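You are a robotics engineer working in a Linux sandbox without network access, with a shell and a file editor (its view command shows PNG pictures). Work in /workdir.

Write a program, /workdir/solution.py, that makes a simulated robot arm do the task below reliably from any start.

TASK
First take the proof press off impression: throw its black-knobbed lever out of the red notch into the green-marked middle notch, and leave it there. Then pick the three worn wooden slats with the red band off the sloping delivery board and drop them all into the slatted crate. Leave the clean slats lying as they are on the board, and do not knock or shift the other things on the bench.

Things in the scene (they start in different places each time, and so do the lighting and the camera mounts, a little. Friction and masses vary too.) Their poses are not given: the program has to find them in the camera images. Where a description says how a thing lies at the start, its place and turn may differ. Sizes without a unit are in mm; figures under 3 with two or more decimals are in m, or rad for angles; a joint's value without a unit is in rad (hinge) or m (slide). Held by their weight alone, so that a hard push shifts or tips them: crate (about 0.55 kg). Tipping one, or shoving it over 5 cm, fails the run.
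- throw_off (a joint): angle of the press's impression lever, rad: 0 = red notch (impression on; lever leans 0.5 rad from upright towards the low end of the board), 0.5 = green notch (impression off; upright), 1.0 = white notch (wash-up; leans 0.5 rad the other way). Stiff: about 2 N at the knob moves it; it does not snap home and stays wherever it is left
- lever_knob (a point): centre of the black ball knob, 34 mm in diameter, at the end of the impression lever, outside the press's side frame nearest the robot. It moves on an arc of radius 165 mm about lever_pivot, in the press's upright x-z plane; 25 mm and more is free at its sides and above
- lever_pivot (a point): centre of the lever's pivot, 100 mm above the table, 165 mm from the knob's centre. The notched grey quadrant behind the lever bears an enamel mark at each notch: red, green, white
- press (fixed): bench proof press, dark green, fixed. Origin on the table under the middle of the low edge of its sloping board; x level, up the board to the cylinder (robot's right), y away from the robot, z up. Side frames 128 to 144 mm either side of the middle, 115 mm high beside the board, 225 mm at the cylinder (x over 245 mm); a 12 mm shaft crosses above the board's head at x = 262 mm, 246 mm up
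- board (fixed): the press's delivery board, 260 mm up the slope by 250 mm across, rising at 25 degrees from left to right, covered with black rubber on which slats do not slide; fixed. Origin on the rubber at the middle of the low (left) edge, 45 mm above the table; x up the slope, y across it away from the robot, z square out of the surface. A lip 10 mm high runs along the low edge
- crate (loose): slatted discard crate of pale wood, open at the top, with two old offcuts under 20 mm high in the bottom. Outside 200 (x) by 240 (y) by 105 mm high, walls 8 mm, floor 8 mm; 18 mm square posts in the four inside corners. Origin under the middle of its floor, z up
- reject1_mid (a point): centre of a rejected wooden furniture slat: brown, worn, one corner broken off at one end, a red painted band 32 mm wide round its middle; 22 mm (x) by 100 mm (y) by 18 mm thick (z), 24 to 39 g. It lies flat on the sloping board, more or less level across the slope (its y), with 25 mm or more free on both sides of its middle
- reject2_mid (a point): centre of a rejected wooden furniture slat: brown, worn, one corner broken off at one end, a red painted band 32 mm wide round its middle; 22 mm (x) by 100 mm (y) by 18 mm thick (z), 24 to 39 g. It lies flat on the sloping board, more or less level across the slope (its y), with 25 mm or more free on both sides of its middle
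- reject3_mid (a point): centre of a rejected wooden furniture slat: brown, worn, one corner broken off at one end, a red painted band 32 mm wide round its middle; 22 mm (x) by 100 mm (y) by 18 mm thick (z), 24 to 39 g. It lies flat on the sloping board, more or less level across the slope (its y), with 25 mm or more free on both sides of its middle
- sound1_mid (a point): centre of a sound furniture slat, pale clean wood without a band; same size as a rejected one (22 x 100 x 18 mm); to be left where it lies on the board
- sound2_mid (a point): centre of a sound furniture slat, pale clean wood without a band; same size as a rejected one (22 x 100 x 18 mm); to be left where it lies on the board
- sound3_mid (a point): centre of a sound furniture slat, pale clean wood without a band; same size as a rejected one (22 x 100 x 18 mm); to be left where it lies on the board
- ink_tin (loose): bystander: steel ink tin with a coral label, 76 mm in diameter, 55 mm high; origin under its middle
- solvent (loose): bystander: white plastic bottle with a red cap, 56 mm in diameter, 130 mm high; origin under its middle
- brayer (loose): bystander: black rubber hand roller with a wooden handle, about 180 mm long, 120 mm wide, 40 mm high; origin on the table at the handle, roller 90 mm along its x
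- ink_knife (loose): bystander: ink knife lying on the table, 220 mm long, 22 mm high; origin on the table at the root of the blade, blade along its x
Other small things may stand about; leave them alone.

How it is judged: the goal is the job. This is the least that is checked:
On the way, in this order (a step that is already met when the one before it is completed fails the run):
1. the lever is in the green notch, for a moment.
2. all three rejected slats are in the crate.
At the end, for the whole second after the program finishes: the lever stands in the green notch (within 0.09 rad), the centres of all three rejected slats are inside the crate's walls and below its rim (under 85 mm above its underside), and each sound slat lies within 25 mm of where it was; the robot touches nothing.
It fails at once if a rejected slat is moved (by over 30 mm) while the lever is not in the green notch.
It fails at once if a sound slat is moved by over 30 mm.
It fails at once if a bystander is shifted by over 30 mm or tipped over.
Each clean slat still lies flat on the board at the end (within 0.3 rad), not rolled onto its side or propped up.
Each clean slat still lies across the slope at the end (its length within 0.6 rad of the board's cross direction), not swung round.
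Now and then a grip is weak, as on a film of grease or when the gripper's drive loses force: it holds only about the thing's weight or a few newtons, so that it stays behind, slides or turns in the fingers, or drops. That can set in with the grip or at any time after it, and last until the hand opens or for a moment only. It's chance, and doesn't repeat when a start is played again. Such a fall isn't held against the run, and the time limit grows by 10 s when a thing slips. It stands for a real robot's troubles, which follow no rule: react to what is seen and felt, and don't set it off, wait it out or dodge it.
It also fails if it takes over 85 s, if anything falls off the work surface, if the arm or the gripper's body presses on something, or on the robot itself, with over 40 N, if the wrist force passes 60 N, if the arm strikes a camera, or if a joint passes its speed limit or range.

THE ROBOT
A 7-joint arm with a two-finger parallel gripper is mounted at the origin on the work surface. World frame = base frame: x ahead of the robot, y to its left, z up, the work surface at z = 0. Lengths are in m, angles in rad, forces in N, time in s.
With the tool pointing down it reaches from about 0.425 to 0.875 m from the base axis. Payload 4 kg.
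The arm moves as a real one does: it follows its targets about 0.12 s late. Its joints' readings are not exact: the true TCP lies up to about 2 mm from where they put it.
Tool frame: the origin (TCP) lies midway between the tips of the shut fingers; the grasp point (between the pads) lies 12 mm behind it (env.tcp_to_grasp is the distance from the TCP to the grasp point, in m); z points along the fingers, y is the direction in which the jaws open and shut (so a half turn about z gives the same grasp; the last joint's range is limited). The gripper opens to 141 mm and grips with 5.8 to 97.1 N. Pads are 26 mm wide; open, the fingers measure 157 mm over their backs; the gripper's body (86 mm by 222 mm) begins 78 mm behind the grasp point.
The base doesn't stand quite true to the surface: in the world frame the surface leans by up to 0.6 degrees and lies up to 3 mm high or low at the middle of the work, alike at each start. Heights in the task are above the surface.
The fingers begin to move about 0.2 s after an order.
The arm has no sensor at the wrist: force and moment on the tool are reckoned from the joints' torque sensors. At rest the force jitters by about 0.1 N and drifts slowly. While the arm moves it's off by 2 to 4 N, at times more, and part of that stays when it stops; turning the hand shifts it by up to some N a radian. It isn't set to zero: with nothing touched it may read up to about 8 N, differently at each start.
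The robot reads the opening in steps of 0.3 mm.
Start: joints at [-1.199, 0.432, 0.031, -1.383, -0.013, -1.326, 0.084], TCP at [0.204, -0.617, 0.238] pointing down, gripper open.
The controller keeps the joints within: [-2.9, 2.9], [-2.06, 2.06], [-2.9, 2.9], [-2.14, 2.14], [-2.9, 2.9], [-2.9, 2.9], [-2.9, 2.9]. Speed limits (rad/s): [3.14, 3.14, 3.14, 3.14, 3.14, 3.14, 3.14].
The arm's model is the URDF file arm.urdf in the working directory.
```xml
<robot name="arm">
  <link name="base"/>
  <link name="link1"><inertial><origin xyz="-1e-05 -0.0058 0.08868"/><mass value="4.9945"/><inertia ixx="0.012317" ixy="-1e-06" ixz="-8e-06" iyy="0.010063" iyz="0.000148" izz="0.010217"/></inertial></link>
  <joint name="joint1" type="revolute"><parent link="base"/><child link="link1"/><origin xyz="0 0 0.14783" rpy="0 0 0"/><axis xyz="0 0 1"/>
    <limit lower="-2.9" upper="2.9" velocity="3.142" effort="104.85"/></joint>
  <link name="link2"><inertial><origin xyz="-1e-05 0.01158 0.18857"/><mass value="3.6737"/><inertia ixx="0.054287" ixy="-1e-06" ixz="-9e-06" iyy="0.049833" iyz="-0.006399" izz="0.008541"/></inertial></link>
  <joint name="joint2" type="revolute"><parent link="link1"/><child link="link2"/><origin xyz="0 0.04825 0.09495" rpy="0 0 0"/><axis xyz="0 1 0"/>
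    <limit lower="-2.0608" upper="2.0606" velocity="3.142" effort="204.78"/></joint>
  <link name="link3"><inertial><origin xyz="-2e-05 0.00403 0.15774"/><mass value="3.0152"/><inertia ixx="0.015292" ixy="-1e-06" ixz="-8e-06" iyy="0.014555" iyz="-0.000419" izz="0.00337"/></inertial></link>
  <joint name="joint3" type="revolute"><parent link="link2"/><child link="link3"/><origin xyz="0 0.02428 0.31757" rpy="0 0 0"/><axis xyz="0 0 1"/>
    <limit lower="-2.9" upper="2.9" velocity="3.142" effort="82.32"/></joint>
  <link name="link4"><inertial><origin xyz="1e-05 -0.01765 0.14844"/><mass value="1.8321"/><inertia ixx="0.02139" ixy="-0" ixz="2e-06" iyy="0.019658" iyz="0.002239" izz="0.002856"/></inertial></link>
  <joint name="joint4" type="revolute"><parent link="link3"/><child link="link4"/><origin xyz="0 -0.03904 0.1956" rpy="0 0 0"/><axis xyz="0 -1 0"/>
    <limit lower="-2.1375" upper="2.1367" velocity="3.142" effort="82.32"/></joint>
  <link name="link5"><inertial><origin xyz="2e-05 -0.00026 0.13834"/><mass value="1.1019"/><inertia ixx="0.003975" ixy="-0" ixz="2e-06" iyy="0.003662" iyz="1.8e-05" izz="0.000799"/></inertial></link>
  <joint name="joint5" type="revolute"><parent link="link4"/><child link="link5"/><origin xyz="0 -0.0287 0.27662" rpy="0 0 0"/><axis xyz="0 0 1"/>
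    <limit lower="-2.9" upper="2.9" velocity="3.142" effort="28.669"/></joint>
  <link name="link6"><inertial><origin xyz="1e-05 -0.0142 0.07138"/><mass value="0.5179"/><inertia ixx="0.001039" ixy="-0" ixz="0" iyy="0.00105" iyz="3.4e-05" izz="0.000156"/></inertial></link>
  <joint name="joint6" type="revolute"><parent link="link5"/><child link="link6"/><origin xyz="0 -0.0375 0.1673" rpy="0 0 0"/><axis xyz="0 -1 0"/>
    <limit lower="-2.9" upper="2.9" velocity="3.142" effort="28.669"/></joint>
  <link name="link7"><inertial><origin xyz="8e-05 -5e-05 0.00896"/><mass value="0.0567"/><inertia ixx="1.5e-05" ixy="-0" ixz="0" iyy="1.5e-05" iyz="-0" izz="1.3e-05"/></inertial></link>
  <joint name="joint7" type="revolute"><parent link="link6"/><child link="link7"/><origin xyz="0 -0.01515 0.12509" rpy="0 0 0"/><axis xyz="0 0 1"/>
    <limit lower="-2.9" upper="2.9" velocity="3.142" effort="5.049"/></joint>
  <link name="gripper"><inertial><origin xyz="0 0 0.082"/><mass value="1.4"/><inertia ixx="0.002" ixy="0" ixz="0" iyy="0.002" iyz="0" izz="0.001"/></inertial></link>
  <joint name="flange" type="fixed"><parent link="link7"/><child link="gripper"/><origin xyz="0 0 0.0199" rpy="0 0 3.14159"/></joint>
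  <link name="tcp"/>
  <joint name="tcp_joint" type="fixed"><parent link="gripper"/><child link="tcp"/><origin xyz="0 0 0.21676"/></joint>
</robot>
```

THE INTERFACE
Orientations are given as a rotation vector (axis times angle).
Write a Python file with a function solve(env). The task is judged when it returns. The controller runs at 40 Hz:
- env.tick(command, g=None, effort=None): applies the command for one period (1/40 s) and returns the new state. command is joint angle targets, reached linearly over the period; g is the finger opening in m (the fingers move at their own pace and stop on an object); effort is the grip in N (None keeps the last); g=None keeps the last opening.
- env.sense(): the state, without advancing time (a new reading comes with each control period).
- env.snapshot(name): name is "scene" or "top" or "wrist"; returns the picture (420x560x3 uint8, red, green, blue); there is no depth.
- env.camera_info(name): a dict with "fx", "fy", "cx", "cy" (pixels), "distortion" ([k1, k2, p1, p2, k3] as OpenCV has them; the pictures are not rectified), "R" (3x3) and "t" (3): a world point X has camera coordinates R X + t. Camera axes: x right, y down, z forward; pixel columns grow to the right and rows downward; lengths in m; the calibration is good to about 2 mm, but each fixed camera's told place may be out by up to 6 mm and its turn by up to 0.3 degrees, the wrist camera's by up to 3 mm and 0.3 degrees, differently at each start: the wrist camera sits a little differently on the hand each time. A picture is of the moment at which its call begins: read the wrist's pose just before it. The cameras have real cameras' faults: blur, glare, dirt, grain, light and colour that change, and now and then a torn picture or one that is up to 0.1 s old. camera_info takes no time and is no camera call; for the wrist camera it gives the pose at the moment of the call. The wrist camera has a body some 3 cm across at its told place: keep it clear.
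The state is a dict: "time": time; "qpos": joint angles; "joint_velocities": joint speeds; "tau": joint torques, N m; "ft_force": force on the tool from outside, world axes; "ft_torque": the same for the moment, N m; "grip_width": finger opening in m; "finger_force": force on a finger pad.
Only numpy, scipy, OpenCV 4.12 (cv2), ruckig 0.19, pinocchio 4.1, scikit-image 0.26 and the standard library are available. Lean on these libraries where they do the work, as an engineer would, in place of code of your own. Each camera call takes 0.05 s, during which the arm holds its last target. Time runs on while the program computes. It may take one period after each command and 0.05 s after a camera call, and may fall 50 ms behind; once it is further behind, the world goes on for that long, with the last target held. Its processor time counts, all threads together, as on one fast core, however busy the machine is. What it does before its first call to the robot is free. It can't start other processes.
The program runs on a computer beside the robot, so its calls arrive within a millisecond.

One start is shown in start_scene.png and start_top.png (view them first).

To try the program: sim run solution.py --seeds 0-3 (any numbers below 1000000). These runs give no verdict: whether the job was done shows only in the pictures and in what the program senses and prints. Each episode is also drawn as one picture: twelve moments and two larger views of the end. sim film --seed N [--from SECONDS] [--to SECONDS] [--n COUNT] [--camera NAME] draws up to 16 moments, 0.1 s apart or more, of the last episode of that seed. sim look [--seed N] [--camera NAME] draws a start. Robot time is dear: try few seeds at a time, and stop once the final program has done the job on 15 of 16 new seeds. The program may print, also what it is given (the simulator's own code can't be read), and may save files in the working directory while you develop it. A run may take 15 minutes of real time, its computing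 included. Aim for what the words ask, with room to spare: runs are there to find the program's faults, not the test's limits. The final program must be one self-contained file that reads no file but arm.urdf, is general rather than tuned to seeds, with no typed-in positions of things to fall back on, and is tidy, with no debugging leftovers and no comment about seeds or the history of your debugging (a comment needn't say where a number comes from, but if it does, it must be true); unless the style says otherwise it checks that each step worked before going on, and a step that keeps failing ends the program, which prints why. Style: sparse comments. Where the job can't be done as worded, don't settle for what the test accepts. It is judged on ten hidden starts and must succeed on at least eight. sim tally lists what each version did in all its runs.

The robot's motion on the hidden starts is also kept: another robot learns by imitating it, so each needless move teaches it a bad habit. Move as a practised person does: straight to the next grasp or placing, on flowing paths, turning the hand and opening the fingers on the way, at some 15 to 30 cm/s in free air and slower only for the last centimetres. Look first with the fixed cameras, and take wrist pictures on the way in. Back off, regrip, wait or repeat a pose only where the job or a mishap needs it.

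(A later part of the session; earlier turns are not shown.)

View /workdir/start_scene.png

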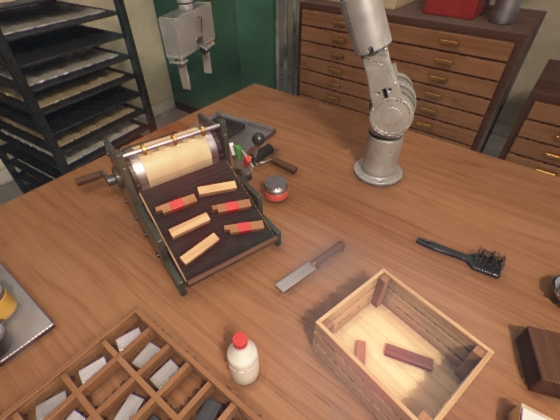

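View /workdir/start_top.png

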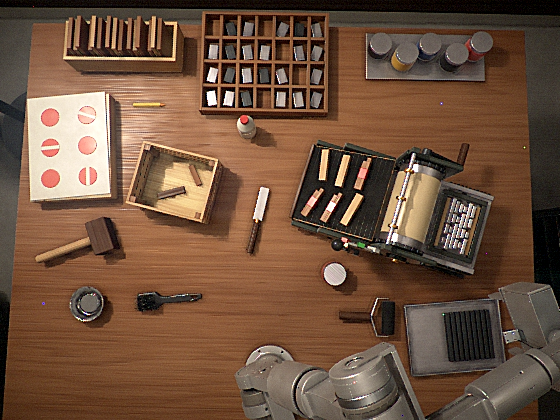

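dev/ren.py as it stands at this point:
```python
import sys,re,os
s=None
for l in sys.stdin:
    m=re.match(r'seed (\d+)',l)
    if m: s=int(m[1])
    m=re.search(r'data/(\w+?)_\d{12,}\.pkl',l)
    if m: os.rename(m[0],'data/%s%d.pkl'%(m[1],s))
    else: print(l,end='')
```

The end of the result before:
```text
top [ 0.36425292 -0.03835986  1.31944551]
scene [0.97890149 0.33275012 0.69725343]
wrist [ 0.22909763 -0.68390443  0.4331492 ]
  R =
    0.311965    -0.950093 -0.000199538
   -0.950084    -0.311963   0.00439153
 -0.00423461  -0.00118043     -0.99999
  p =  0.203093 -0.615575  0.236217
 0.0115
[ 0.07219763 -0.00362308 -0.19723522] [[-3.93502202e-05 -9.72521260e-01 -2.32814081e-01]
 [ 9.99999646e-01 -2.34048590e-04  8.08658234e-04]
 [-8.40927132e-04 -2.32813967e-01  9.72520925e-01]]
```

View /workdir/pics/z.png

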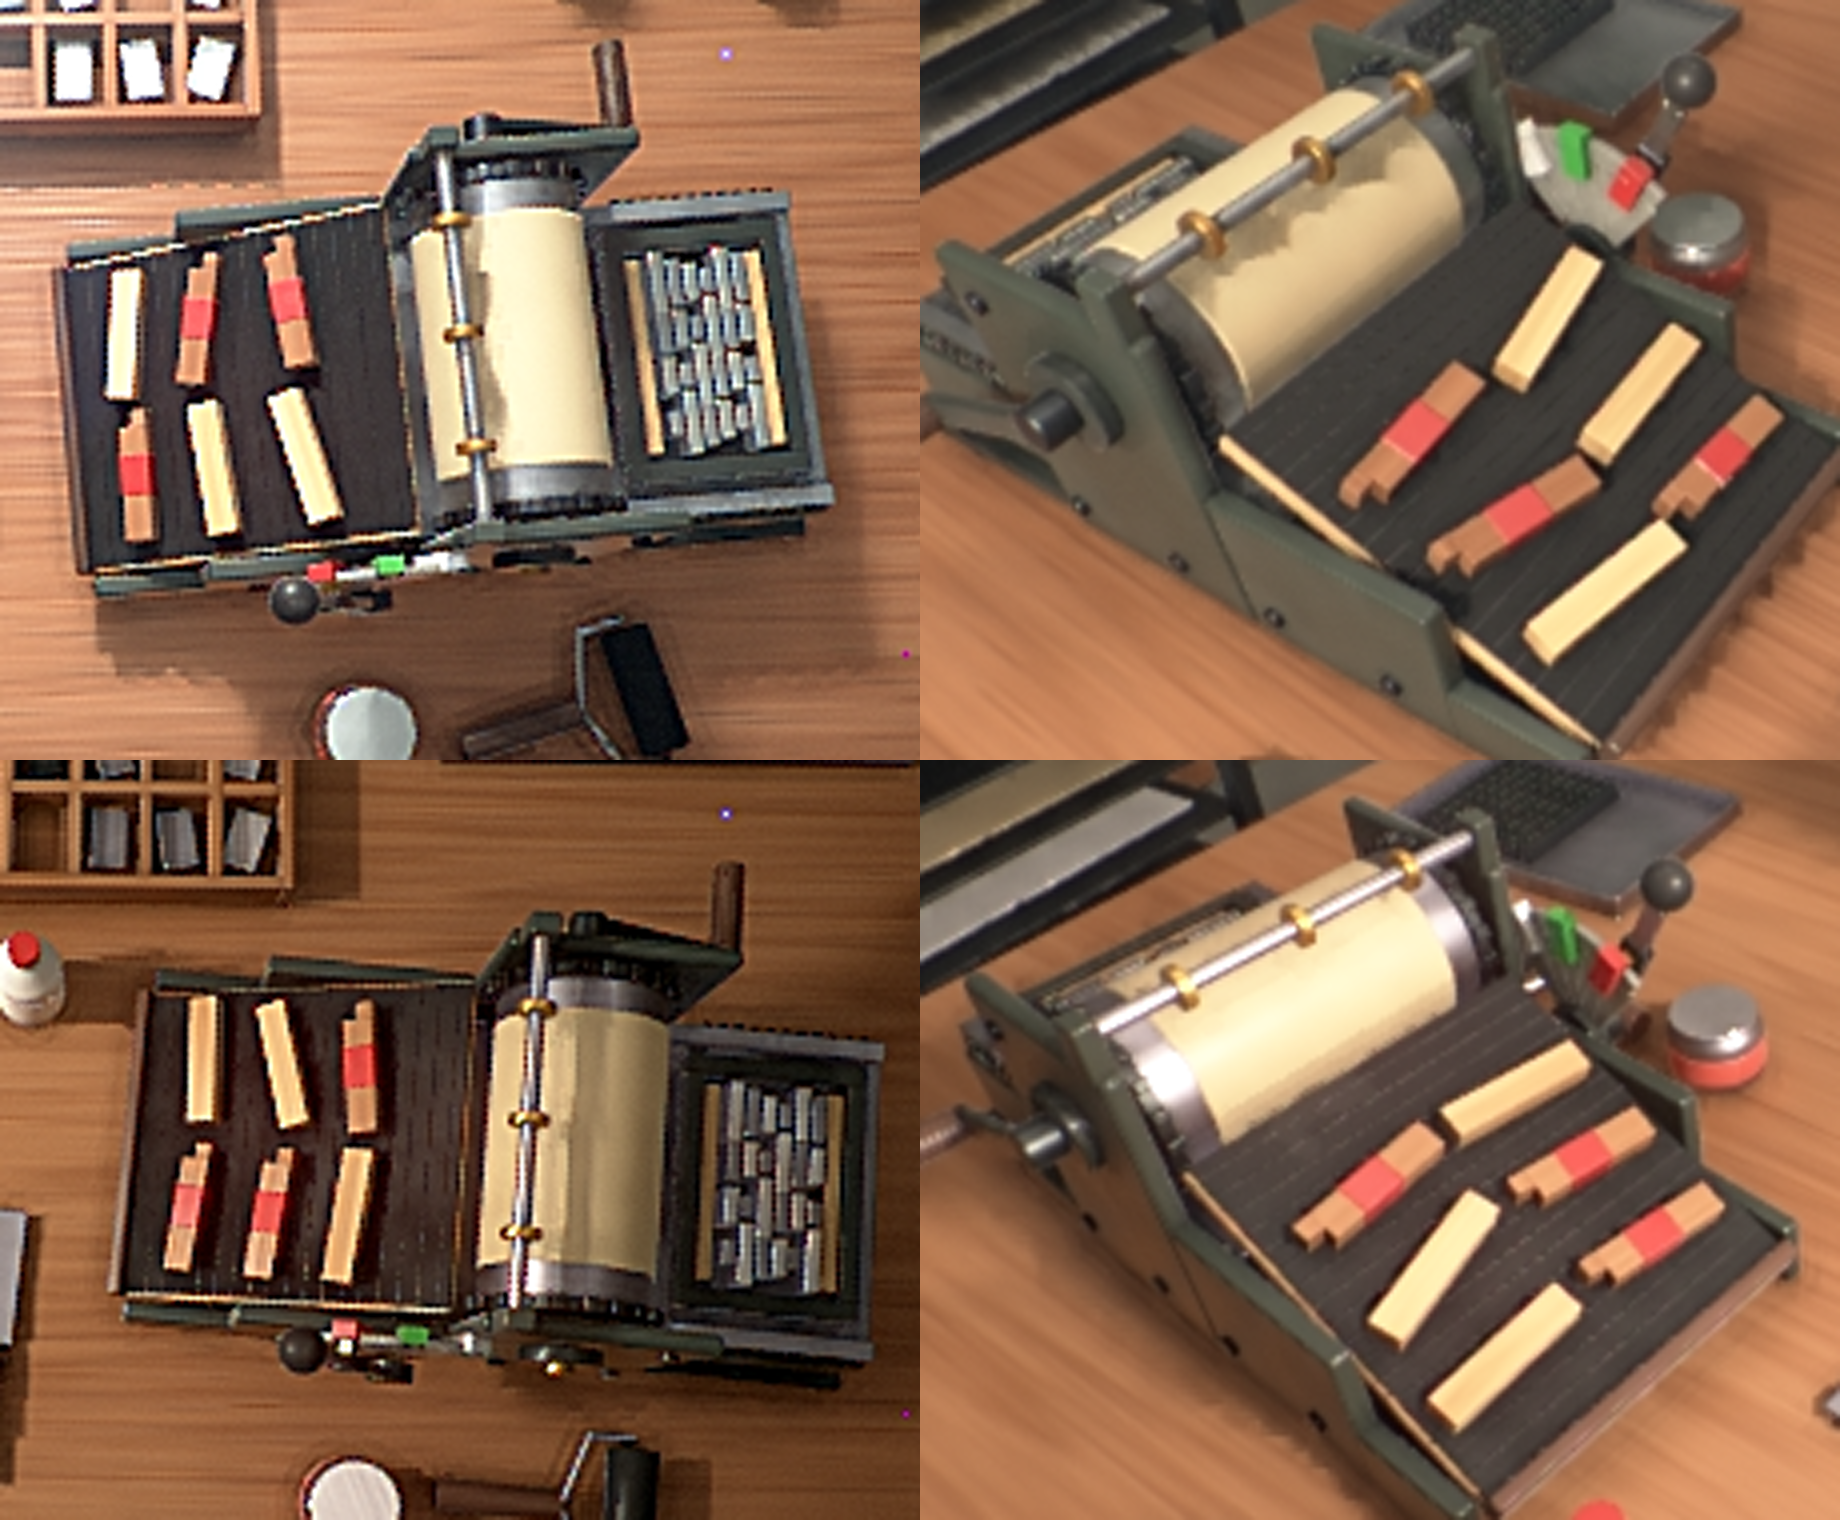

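```bash
cd /workdir; cat > dev/survey.py <<'E'
import pickle, numpy as np, time, pinocchio as pin
from scipy.spatial.transform import Rotation as Ro
m=pin.buildModelFromUrdf('arm.urdf');D=m.createData();F=m.getFrameId('tcp')
def fk(q):
    pin.framesForwardKinematics(m,D,q);T=D.oMf[F];return T.translation.copy(),T.rotation.copy()
def ik(p,R,q):
    q=q.copy()
    for i in range(60):
        a,B=fk(q);e=np.r_[p-a,pin.log3(R@B.T)]
        J=pin.computeFrameJacobian(m,D,q,F,pin.LOCAL_WORLD_ALIGNED);P=np.linalg.pinv(J)
        z=np.zeros(7);z[2]=-q[2]*.3
        dq=P@e+(np.eye(7)-P@J)@z;q+=dq*min(1,.2/np.abs(dq).max())
    return q
def rot(yaw,tilt=0,roll=0):
    return Ro.from_euler('ZXY',[yaw,-tilt,-roll]).as_matrix()@np.diag([1,-1,-1.])
W=[((.40,-.25,.34),rot(0),.07),((.43,-.12,.34),rot(0),.04),((.56,-.22,.34),rot(0),.04),((.54,-.10,.25),rot(0,.436),.04),((.60,-.10,.22),rot(0,.436),.0),((.55,.05,.25),rot(0),.04),((.58,.28,.24),rot(0),.04)]
def solve(env):
    s=env.sense();q=s['qpos'].copy();out=[];log=[]
    for p,R,g in W:
        q1=ik(np.array(p),R,q);n=int(40*max(.8,np.abs(q1-q).max()*1.8))
        for k in range(n+14):
            u=min(1,(k+1)/n);c=q+(q1-q)*(10*u**3-15*u**4+6*u**5);s=env.tick(c,g);log.append((c,g,s))
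        q=q1;d={'state':env.sense()}
        for nme in ['wrist','scene','top']:
            d[nme+'_info']=env.camera_info(nme);d[nme]=[env.snapshot(nme) for _ in range(2 if nme=='wrist' else 1)]
        out.append(d);print(np.round(q,2))
    name='data/sur_%d.pkl'%time.time_ns();pickle.dump((out,log),open(name,'wb'));print(name)
if __name__=='__main__':
    q=np.array([-1.199, 0.432, 0.031, -1.383, -0.013, -1.326, 0.084])
    for p,R,g in W:
        q=ik(np.array(p),R,q);print(q.round(2),R[:,2].round(2))
E
python3 dev/survey.py; cat > dev/u.py <<'E'
import pickle,cv2,numpy as np
def proj(I,X):
    K=np.array([[I['fx'],0,I['cx']],[0,I['fy'],I['cy']],[0,0,1]])
    return cv2.projectPoints(np.array(X,float).reshape(-1,3),cv2.Rodrigues(I['R'])[0],I['t'],K,I['distortion'])[0][:,0]
def ray(I,uv):
    K=np.array([[I['fx'],0,I['cx']],[0,I['fy'],I['cy']],[0,0,1]])
    n=cv2.undistortPoints(np.array(uv,float).reshape(1,1,2),K,I['distortion'])[0,0];d=I['R'].T@np.r_[n,1]
    return -I['R'].T@I['t'],d/np.linalg.norm(d)
def tri(L):
    A=0;b=0
    for I,uv in L:
        o,d=ray(I,uv);M=np.eye(3)-np.outer(d,d);A=A+M;b=b+M@o
    return np.linalg.solve(A,b)
E
cd dev; python3 -c "
from u import *
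d=pickle.load(open('../data/cap4.pkl','rb'))
for a,b in [((303,1350),(1667,885)),((412,1336),(1562,925)),((112,1290),(1795,1235)),((145,990),(1490,1505))]:
  print(tri([(d['top_info'],(260+a[0]/4-.4,90+(a[1]-760)/4-.4)),(d['scene_info'],(50+(b[0]-920)/4-.4,120+(b[1]-760)/4-.4))]))
"
```

```text
[-0.46  0.06  0.   -1.64 -0.   -1.45 -0.46] [ 0.  0. -1.]
[-0.16  0.01  0.   -1.69 -0.   -1.45 -0.16] [ 0.  0. -1.]
[-0.29  0.31 -0.   -1.33  0.   -1.5  -0.29] [ 0.  0. -1.]
[ 0.18  0.25  0.   -1.75 -0.45 -1.26  0.34] [ 0.   -0.42 -0.91]
[ 0.16  0.38  0.   -1.64 -0.46 -1.23  0.34] [ 0.   -0.42 -0.91]
[ 0.18  0.25  0.   -1.62 -0.   -1.28  0.18] [ 0.  0. -1.]
[ 0.52  0.43  0.   -1.39 -0.   -1.32  0.52] [ 0.  0. -1.]
[ 0.43552484 -0.15311199  0.25136844]
[ 0.44981367 -0.23390478  0.20025671]
[ 0.49130826 -0.02326282  0.06920446]
[ 0.73665404 -0.04827941  0.05553001]
```

```bash
cd /workdir; sim run dev/survey.py --seeds 4 | python3 dev/ren.py; cd dev; python3 -c "
from u import *
o,log=pickle.load(open('../data/sur4.pkl','rb'))
ims=[d['wrist'][0][:300] for d in o]+[o[4]['scene'][0][:300]]
m=np.vstack([np.hstack(ims[2*r:2*r+2]) for r in range(4)])
cv2.imwrite('../pics/z.png',cv2.resize(m,None,fx=1.6,fy=1.6,interpolation=cv2.INTER_CUBIC)[...,::-1])
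for c,g,s in log[:130:2]: print(round(s['time'],3),c[0].round(4),s['qpos'][0].round(4),g,round(s['grip_width'],4),s['ft_force'].round(1))
"
```

View /workdir/pics/z.png

```text
seed 4: ran (11.6 s)
  peaks (forces smoothed over 0.04 s; joint_speed as a share of its limit): {'wrist_N': 5.51, 'joint_speed': 0.37}
  printed:
    [-0.46  0.06  0.   -1.64 -0.   -1.45 -0.46]
    [-0.16  0.01  0.   -1.69 -0.   -1.45 -0.16]
    [-0.29  0.31 -0.   -1.33  0.   -1.5  -0.29]
    [ 0.18  0.25  0.   -1.75 -0.45 -1.26  0.34]
    [ 0.16  0.38  0.   -1.64 -0.46 -1.23  0.34]
    [ 0.18  0.25  0.   -1.62 -0.   -1.28  0.18]
    [ 0.52  0.43  0.   -1.39 -0.   -1.32  0.52]
seed 4 drawn, picture: /workdir/pics/film_19_4.png
1 run
0.025 -1.2022 -1.2022 0.07 0.1406 [-4.8 -1.2 -1.1]
0.075 -1.201 -1.2023 0.07 0.1406 [-4.6 -1.  -1.2]
0.125 -1.1968 -1.2026 0.07 0.1406 [-3.8 -1.3 -1.4]
0.175 -1.1883 -1.2023 0.07 0.1406 [-4.8 -2.  -0.8]
0.225 -1.1744 -1.1984 0.07 0.1396 [-5.3 -1.9 -1.4]
0.275 -1.1546 -1.1899 0.07 0.1347 [-4.3 -2.   0.1]
0.325 -1.1287 -1.1768 0.07 0.1285 [-7.5 -2.  -2.2]
0.375 -1.0969 -1.1577 0.07 0.1218 [-5.7 -2.4 -3.2]
0.425 -1.0594 -1.1322 0.07 0.1148 [-4.  -2.6 -1.3]
0.475 -1.017 -1.1014 0.07 0.1076 [-4.2 -2.1 -2. ]
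0.525 -0.9705 -1.0652 0.07 0.1006 [-3.8 -3.6 -2. ]
0.575 -0.9208 -1.024 0.07 0.0934 [-4.7 -1.1 -1.6]
0.625 -0.8691 -0.9787 0.07 0.0864 [-3.3 -4.1 -0.9]
0.675 -0.8164 -0.93 0.07 0.0792 [-2.6 -2.4 -0.5]
0.725 -0.7641 -0.8755 0.07 0.0735 [-1.6 -3.7 -3. ]
0.775 -0.7132 -0.8199 0.07 0.0712 [ 1.2  0.3 -0.8]
0.825 -0.665 -0.7681 0.07 0.0704 [-0.1 -2.8 -0.3]
0.875 -0.6204 -0.718 0.07 0.0702 [-0.6 -2.  -0.1]
0.925 -0.5804 -0.67 0.07 0.0702 [-1.   0.4 -0.6]
0.975 -0.5457 -0.6253 0.07 0.0699 [-0.5 -0.5 -0.6]
1.025 -0.5168 -0.585 0.07 0.0699 [-1.3 -0.6 -1.3]
1.075 -0.4939 -0.5498 0.07 0.0699 [-0.8 -0.2 -1.1]
1.125 -0.4772 -0.5201 0.07 0.0699 [-3.5  1.5 -0.8]
1.175 -0.466 -0.4963 0.07 0.0699 [ 0.5 -0.3  0.5]
1.225 -0.4598 -0.4783 0.07 0.0699 [-1.1 -0.1 -1.1]
1.275 -0.4574 -0.4658 0.07 0.0699 [-1.3  0.1 -0.5]
1.325 -0.457 -0.4587 0.07 0.0699 [-0.7 -1.3 -0.5]
1.375 -0.457 -0.4556 0.07 0.0699 [-0.5 -0.8  0.5]
1.425 -0.457 -0.4547 0.07 0.0699 [-0.  -2.   0.4]
1.475 -0.457 -0.4548 0.07 0.0699 [-1.4 -1.7  0.1]
1.525 -0.457 -0.4548 0.07 0.0699 [-1.4 -1.9 -0.1]
1.575 -0.457 -0.4549 0.07 0.0699 [-1.6 -1.8 -0.4]
1.625 -0.457 -0.4551 0.07 0.0699 [-1.6 -2.2 -0.5]
1.675 -0.457 -0.4555 0.07 0.0699 [-1. -2. -1.]
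1.925 -0.4563 -0.4568 0.04 0.0699 [-1.6 -1.8 -1.1]
1.975 -0.4523 -0.4568 0.04 0.0699 [-1.5 -1.8 -1.3]
2.025 -0.4427 -0.4565 0.04 0.0699 [-0.9 -2.2 -1. ]
2.075 -0.4267 -0.4558 0.04 0.0699 [-0.7 -2.4 -0.4]
2.125 -0.4044 -0.4482 0.04 0.0668 [-1.8 -3.  -2.8]
2.175 -0.3766 -0.4332 0.04 0.0611 [-2.7 -6.1  0.4]
2.225 -0.3448 -0.4112 0.04 0.0547 [-2.2 -2.9 -2.4]
2.275 -0.3109 -0.3847 0.04 0.0477 [-1.7 -1.  -1.8]
2.325 -0.277 -0.3545 0.04 0.0428 [-1.  -2.8  0.1]
2.375 -0.2452 -0.3226 0.04 0.041 [-1.5 -2.4  0.3]
2.425 -0.2173 -0.2901 0.04 0.0402 [-0.7 -1.9 -0.3]
2.475 -0.195 -0.2582 0.04 0.04 [-0.8 -0.1 -0.9]
2.525 -0.179 -0.2249 0.04 0.04 [-0.1  2.  -1.4]
2.575 -0.1694 -0.2023 0.04 0.04 [-0.7  0.2 -0.6]
2.625 -0.1654 -0.1857 0.04 0.04 [-1.7 -0.5 -1.8]
2.675 -0.1647 -0.1745 0.04 0.04 [-1.4 -0.4 -1.4]
2.725 -0.1647 -0.1688 0.04 0.04 [-3.  -0.1 -0.7]
2.775 -0.1647 -0.166 0.04 0.04 [-1.4 -0.6 -1.3]
2.825 -0.1647 -0.1651 0.04 0.04 [-0.9 -0.9 -0.3]
2.875 -0.1647 -0.1649 0.04 0.04 [-0.8 -1.1 -0.6]
2.925 -0.1647 -0.1649 0.04 0.04 [-0.9 -1.2 -0.6]
2.975 -0.1647 -0.1649 0.04 0.04 [-0.7 -1.2 -0.9]
3.025 -0.1647 -0.1649 0.04 0.04 [-1.4 -1.8 -0.4]
3.275 -0.165 -0.1649 0.04 0.04 [-1.1 -1.6 -0.5]
3.325 -0.1668 -0.1649 0.04 0.04 [-0.9 -1.6 -0. ]
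3.375 -0.1711 -0.1651 0.04 0.04 [-0.9 -1.1 -0.4]
3.425 -0.1782 -0.1668 0.04 0.04 [-1.5 -1.7 -1.2]
3.475 -0.1881 -0.1708 0.04 0.04 [-2.8  0.9 -1.2]
3.525 -0.2005 -0.1775 0.04 0.04 [-3.8  0.  -1.2]
3.575 -0.2147 -0.1867 0.04 0.04 [-2.9 -0.1 -1.1]
3.625 -0.2297 -0.1982 0.04 0.04 [-2.1  1.1 -1. ]
```

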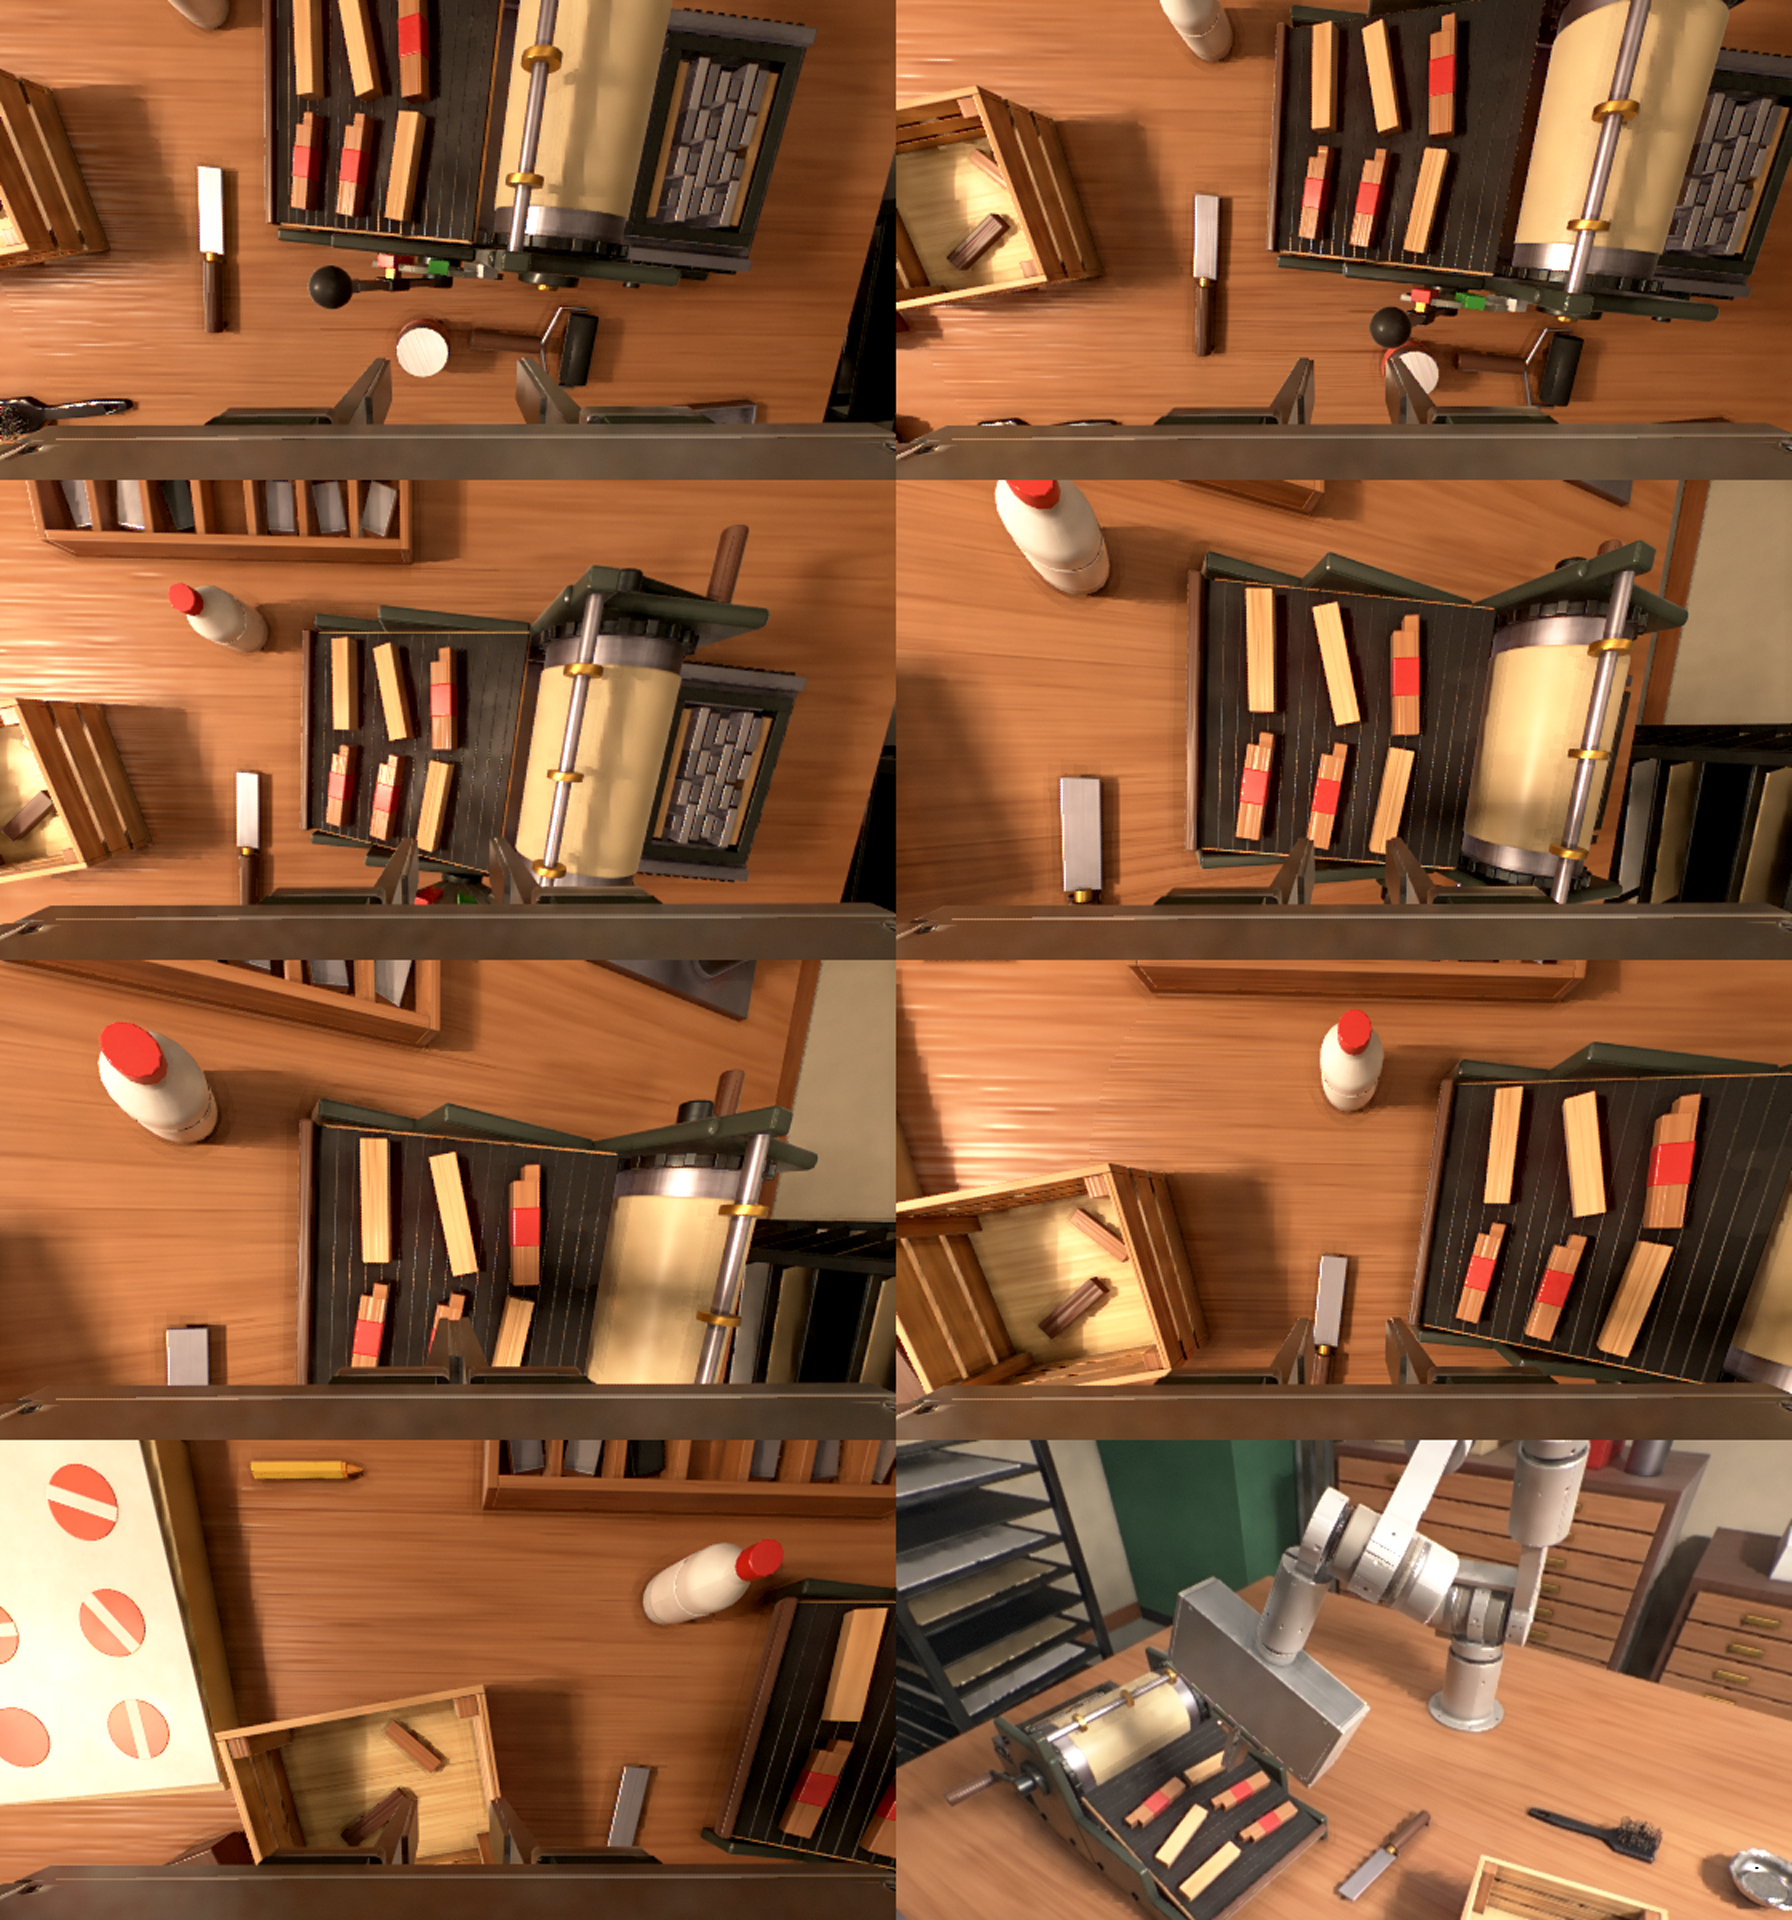

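```bash
cd /workdir/dev; cat > t.py <<'E'
from u import *
np.set_printoptions(precision=4,suppress=True)
o,log=pickle.load(open('../data/sur4.pkl','rb'))
P=dict(cm={0:(541,57),1:(720,109),2:(565,296),3:(693,274),4:(717,359)},cn={0:(524,180),1:(691,225),2:(547,392),3:(671,373)},cf={2:(583,190),3:(714,166),4:(742,251)},
knob={0:(331,288),1:(494,327)},green={0:(439,267),1:(573,301)},red={0:(388,261),1:(524,295)},
lf={2:(316,151),3:(308,101),4:(314,167),5:(559,122)},hf={2:(528,152),3:(597,128),4:(616,194)},ln={0:(279,224),1:(385,250),3:(303,368),5:(526,364)},hn={0:(473,241),1:(596,274)},
cap={2:(184,117),4:(131,89),5:(458,66),6:(760,118)},r1={0:(306,163),1:(421,194),2:(340,306),3:(357,307),5:(586,316)},r3={1:(546,77),2:(444,219),3:(510,197),4:(524,267),5:(776,203)})
X={k:tri([(o[i]['wrist_info'],(np.array(p)+.5)/1.6-.5) for i,p in v.items()]) for k,v in P.items()}
ey=(X['lf']-X['ln']+X['cf']-X['cn']);ey[2]=0;ey/=np.linalg.norm(ey);ex=np.cross(ey,[0,0,1]);R=np.c_[ex,ey,[0,0,1]]
O=X['cm']-.262*ex;O[2]=0;print(O,np.arctan2(ex[1],ex[0]))
for k in X: print(k,X[k],R.T@(X[k]-O),np.array([proj(o[i]['wrist_info'],X[k])[0]-((np.array(p)+.5)/1.6-.5) for i,p in P[k].items()]).std().round(2))
# orthographic side grids
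import sys
im=[]
for i,c in [(0,'wrist'),(1,'wrist'),(2,'wrist'),(3,'wrist'),(6,'top'),(6,'scene')]:
    I=o[i][c+'_info'];a=cv2.resize(o[i][c][0],None,fx=2,fy=2,interpolation=cv2.INTER_CUBIC)
    def pl(p,col=(0,255,255)):
        for u in proj(I,np.array(p)@R.T+O): cv2.circle(a,tuple(np.round(u*2+.5).astype(int)),1,col,-1)
    c_,s_=np.cos(.4363),np.sin(.4363)
    pl([(s*c_,y,.045+s*s_) for s in np.linspace(0,.26,14) for y in (-.125,.125)])
    pl([(s*c_,y,.045+s*s_) for y in np.linspace(-.125,.125,14) for s in (0,.26)])
    pl([(.262,y,.246) for y in np.linspace(-.125,.125,14)])
    pl([(.31+.066*np.cos(t),y,.162+.066*np.sin(t)) for t in np.linspace(0,3.6,14) for y in(-.095,.095)],(255,0,255))
    im.append(a[:620])
cv2.imwrite('../pics/z.png',np.vstack([np.hstack(im[2*r:2*r+2]) for r in range(3)])[...,::-1])
E
python3 t.py
```

View /workdir/pics/z.png

```text
[ 0.6189 -0.0467  0.    ] -1.6672688829251077
cm [ 0.5937 -0.3074  0.2429] [ 0.262  -0.      0.2429] 2.04
cn [ 0.5157 -0.2989  0.2442] [ 0.261  -0.0785  0.2442] 1.68
cf [ 0.6704 -0.3159  0.2401] [0.2631 0.0772 0.2401] 1.43
knob [ 0.4387 -0.154   0.241 ] [ 0.1242 -0.169   0.241 ] 0.34
green [ 0.451  -0.2375  0.1775] [ 0.2061 -0.1487  0.1775] 0.61
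red [ 0.4568 -0.1898  0.1785] [ 0.1581 -0.1476  0.1785] 0.48
lf [ 0.7387 -0.0564  0.0414] [-0.0018  0.1202  0.0414] 1.6
hf [ 0.7172 -0.2924  0.1463] [0.2351 0.1215 0.1463] 1.18
ln [ 0.4958 -0.035   0.0485] [ 0.0003 -0.1237  0.0485] 0.85
hn [ 0.4747 -0.2713  0.1422] [ 0.2375 -0.1219  0.1422] 0.86
cap [0.7525 0.0453 0.122 ] [-0.1044  0.1242  0.122 ] 2.72
r1 [ 0.5586 -0.0846  0.0813] [ 0.0436 -0.0564  0.0813] 1.38
r3 [ 0.6562 -0.2109  0.1305] [0.1599 0.0529 0.1305] 1.28
```

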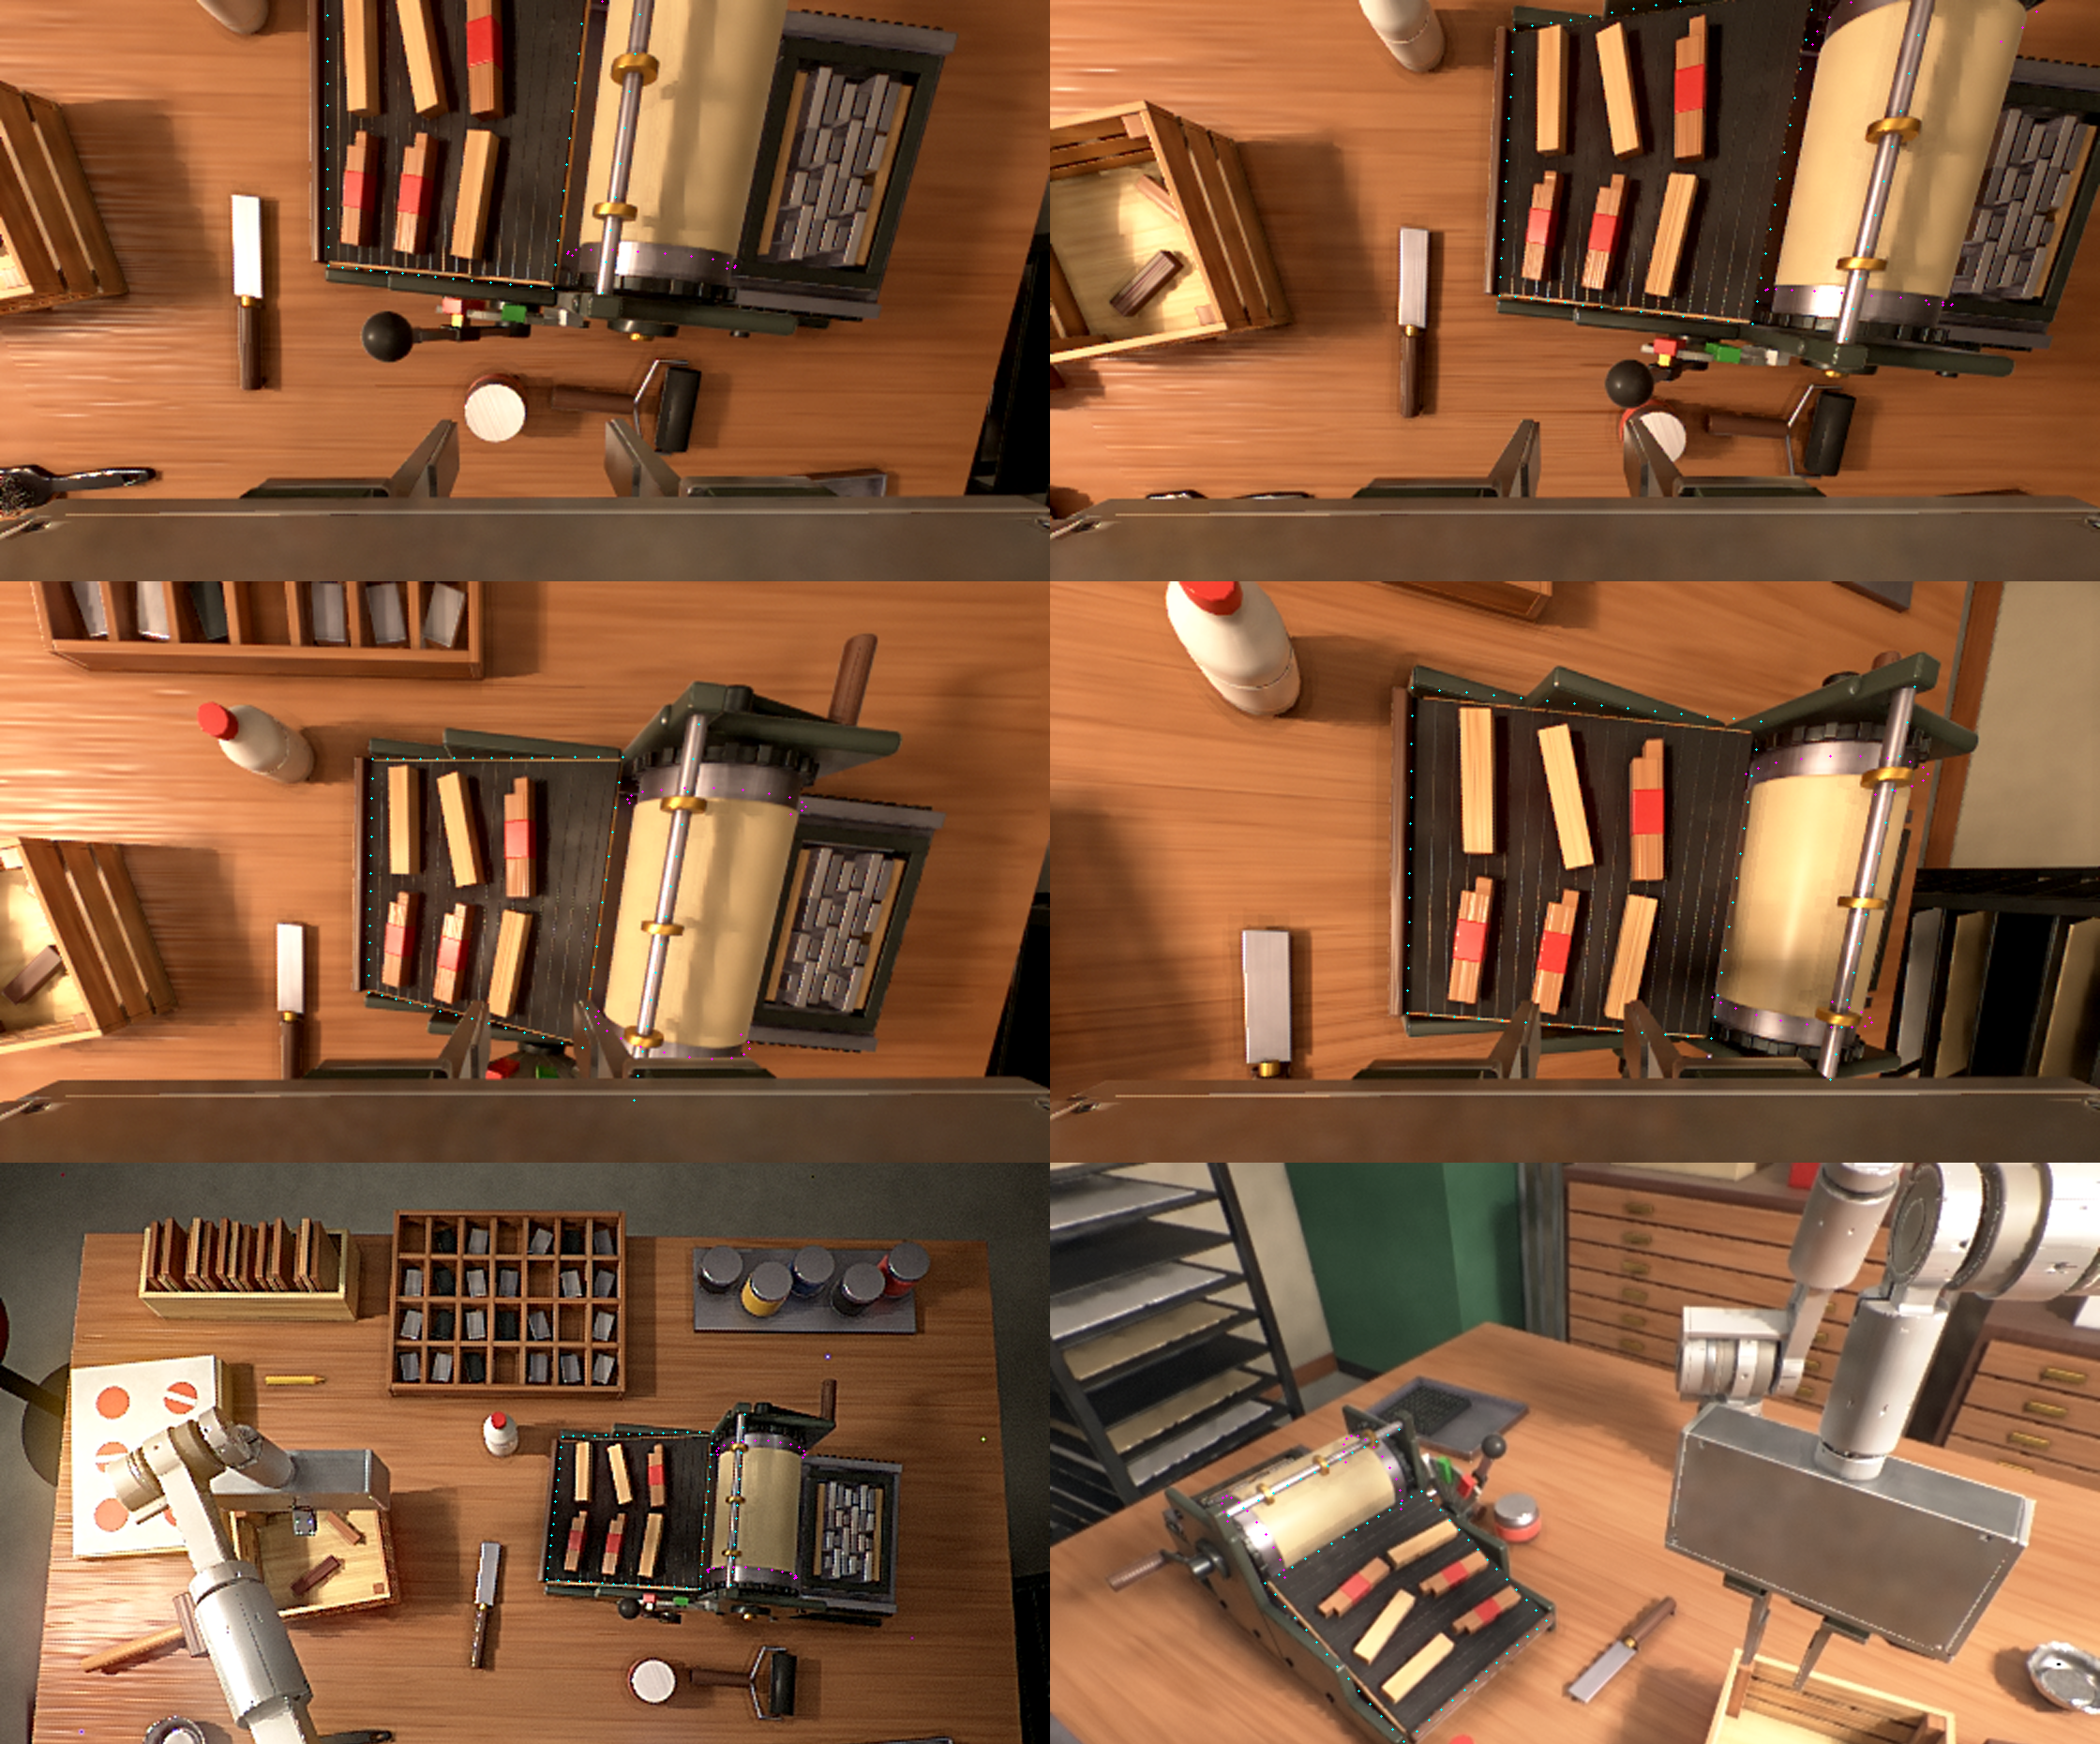

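```bash
cd /workdir/dev; cat > t2.py <<'E'
exec(open('t.py').read().split('ey=')[0])
from scipy.optimize import least_squares
K=list(X)
def cam(I,p):
    I=dict(I);dR=cv2.Rodrigues(p[:3])[0];I['R']=dR@I['R'];I['t']=dR@I['t']+p[3:6];I['fx']*=1+p[6];I['fy']*=1+p[6];I['distortion']=np.array([p[7],0,0,0,0]);return I
for w in ([1e-6,1e-6],[.05,1e-6],[.05,.2]):
    def res(v):
        r=[v[:3]/.005*.3,v[3:6]/.003*.3,v[6:8]/w*.3]
        for j,k in enumerate(K):
            for i,p in P[k].items(): r.append(proj(cam(o[i]['wrist_info'],v),v[8+3*j:11+3*j])[0]-((np.array(p)+.5)/1.6-.5))
        return np.concatenate(r)
    s=least_squares(res,np.r_[np.zeros(8),np.concatenate([X[k] for k in K])],x_scale=.01);print(s.x[:8],s.fun[8:].std())
    Y={k:s.x[8+3*j:11+3*j] for j,k in enumerate(K)}
    ey=(Y['lf']-Y['ln']+Y['cf']-Y['cn']);ey[2]=0;ey/=np.linalg.norm(ey);ex=np.cross(ey,[0,0,1]);R=np.c_[ex,ey,[0,0,1]]
    O=Y['cm']-.262*ex;O[2]=0;print(O,np.arctan2(ex[1],ex[0]))
    for k in Y: print('  ',k,R.T@(Y[k]-O))
import pinocchio as pin
m=pin.buildModelFromUrdf('../arm.urdf');dd=m.createData()
for d in o:
    pin.framesForwardKinematics(m,dd,d['state']['qpos']);T=dd.oMf[m.getFrameId('tcp')]
    I=d['wrist_info'];print(T.rotation.T@(-I['R'].T@I['t']-T.translation),cv2.Rodrigues(T.rotation.T@I['R'].T)[0].T,T.translation, proj(I,T.translation))
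    print(cv2.phaseCorrelate(*[np.float32(x[:250,:,1]) for x in d['wrist']]))
E
python3 t2.py
```

```text
[ 0.0143 -0.0195  0.0099 -0.0039  0.0022 -0.0022  0.     -0.    ] 0.8461230396916709
[ 0.6162 -0.0534  0.    ] -1.6600830334965415
   cm [ 0.262  -0.      0.2468]
   cn [ 0.2615 -0.078   0.2482]
   cf [0.2634 0.0777 0.2441]
   knob [ 0.1261 -0.17    0.2385]
   green [ 0.2088 -0.1497  0.1776]
   red [ 0.161  -0.149   0.1769]
   lf [0.0034 0.1182 0.036 ]
   hf [0.2377 0.1204 0.1487]
   ln [ 0.0053 -0.1275  0.0432]
   hn [ 0.2405 -0.1232  0.1427]
   cap [-0.1009  0.1249  0.1166]
   r1 [ 0.0484 -0.0592  0.0769]
   r3 [0.1632 0.0523 0.1307]
[ 0.0106 -0.0176  0.0111 -0.0033  0.0011  0.0025  0.0195 -0.    ] 0.8298155537503684
[ 0.6162 -0.0523  0.    ] -1.6594640616468581
   cm [0.262  0.     0.2458]
   cn [ 0.2616 -0.0782  0.2468]
   cf [0.2635 0.0775 0.2431]
   knob [ 0.1259 -0.1704  0.2375]
   green [ 0.2085 -0.1501  0.1751]
   red [ 0.1607 -0.1494  0.1747]
   lf [0.0035 0.118  0.0342]
   hf [0.2374 0.1198 0.1476]
   ln [ 0.0054 -0.1278  0.0406]
   hn [ 0.2402 -0.1236  0.1395]
   cap [-0.1015  0.125   0.1161]
   r1 [ 0.0484 -0.0596  0.0749]
   r3 [0.1628 0.0519 0.1299]
[ 0.014  -0.0153  0.011  -0.006   0.002  -0.0028  0.0125 -0.0232] 0.7536369767510037
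[ 0.6155 -0.0539  0.    ] -1.657112533205384
   cm [0.262  0.     0.2464]
   cn [ 0.2613 -0.0784  0.2467]
   cf [0.2627 0.0772 0.2447]
   knob [ 0.1258 -0.1706  0.235 ]
   green [ 0.2084 -0.1507  0.1729]
   red [ 0.1605 -0.1499  0.1723]
   lf [0.0036 0.1184 0.0356]
   hf [0.2374 0.1194 0.1484]
   ln [ 0.005  -0.1275  0.041 ]
   hn [ 0.24   -0.1243  0.1381]
   cap [-0.1014  0.1259  0.1196]
   r1 [ 0.0483 -0.0594  0.075 ]
   r3 [0.1629 0.0519 0.1315]
[ 0.0722 -0.0036 -0.1972] [[-0.1851 -0.1839  1.563 ]] [ 0.4    -0.2493  0.3403] [[283.4228 236.8651]]
((-0.10091140694038359, -0.06422630557446496), 0.9778366967042287)
[ 0.0722 -0.0036 -0.1972] [[-0.1851 -0.1839  1.563 ]] [ 0.4299 -0.1198  0.3398] [[283.4254 236.8677]]
((-0.05353046072872303, 0.03336661176092548), 0.9912788177596198)
[ 0.0722 -0.0036 -0.1972] [[-0.1851 -0.1839  1.563 ]] [ 0.5605 -0.2188  0.3404] [[283.4224 236.8658]]
((-0.3712082069563962, -0.11516663792912141), 0.9476429984834459)
[ 0.0722 -0.0036 -0.1972] [[-0.1851 -0.1839  1.563 ]] [ 0.5404 -0.0993  0.2499] [[283.4248 236.8654]]
((-0.06993185216367692, -0.037993104334290706), 0.9852337718539768)
[ 0.0722 -0.0036 -0.1972] [[-0.1851 -0.1839  1.563 ]] [ 0.5999 -0.1001  0.2202] [[283.4249 236.8666]]
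((0.008747774781170392, 0.01101823427379145), 0.9959310665130615)
[ 0.0722 -0.0036 -0.1972] [[-0.1851 -0.1839  1.563 ]] [0.5497 0.0494 0.2491] [[283.4247 236.8646]]
((0.13999052612854257, 0.05151555122601792), 0.9830063224368625)
[ 0.0722 -0.0036 -0.1972] [[-0.1851 -0.1839  1.563 ]] [0.5797 0.2811 0.2406] [[283.4237 236.8663]]
((-0.21069415338706676, -0.030735525742130676), 0.9663603702121311)
```

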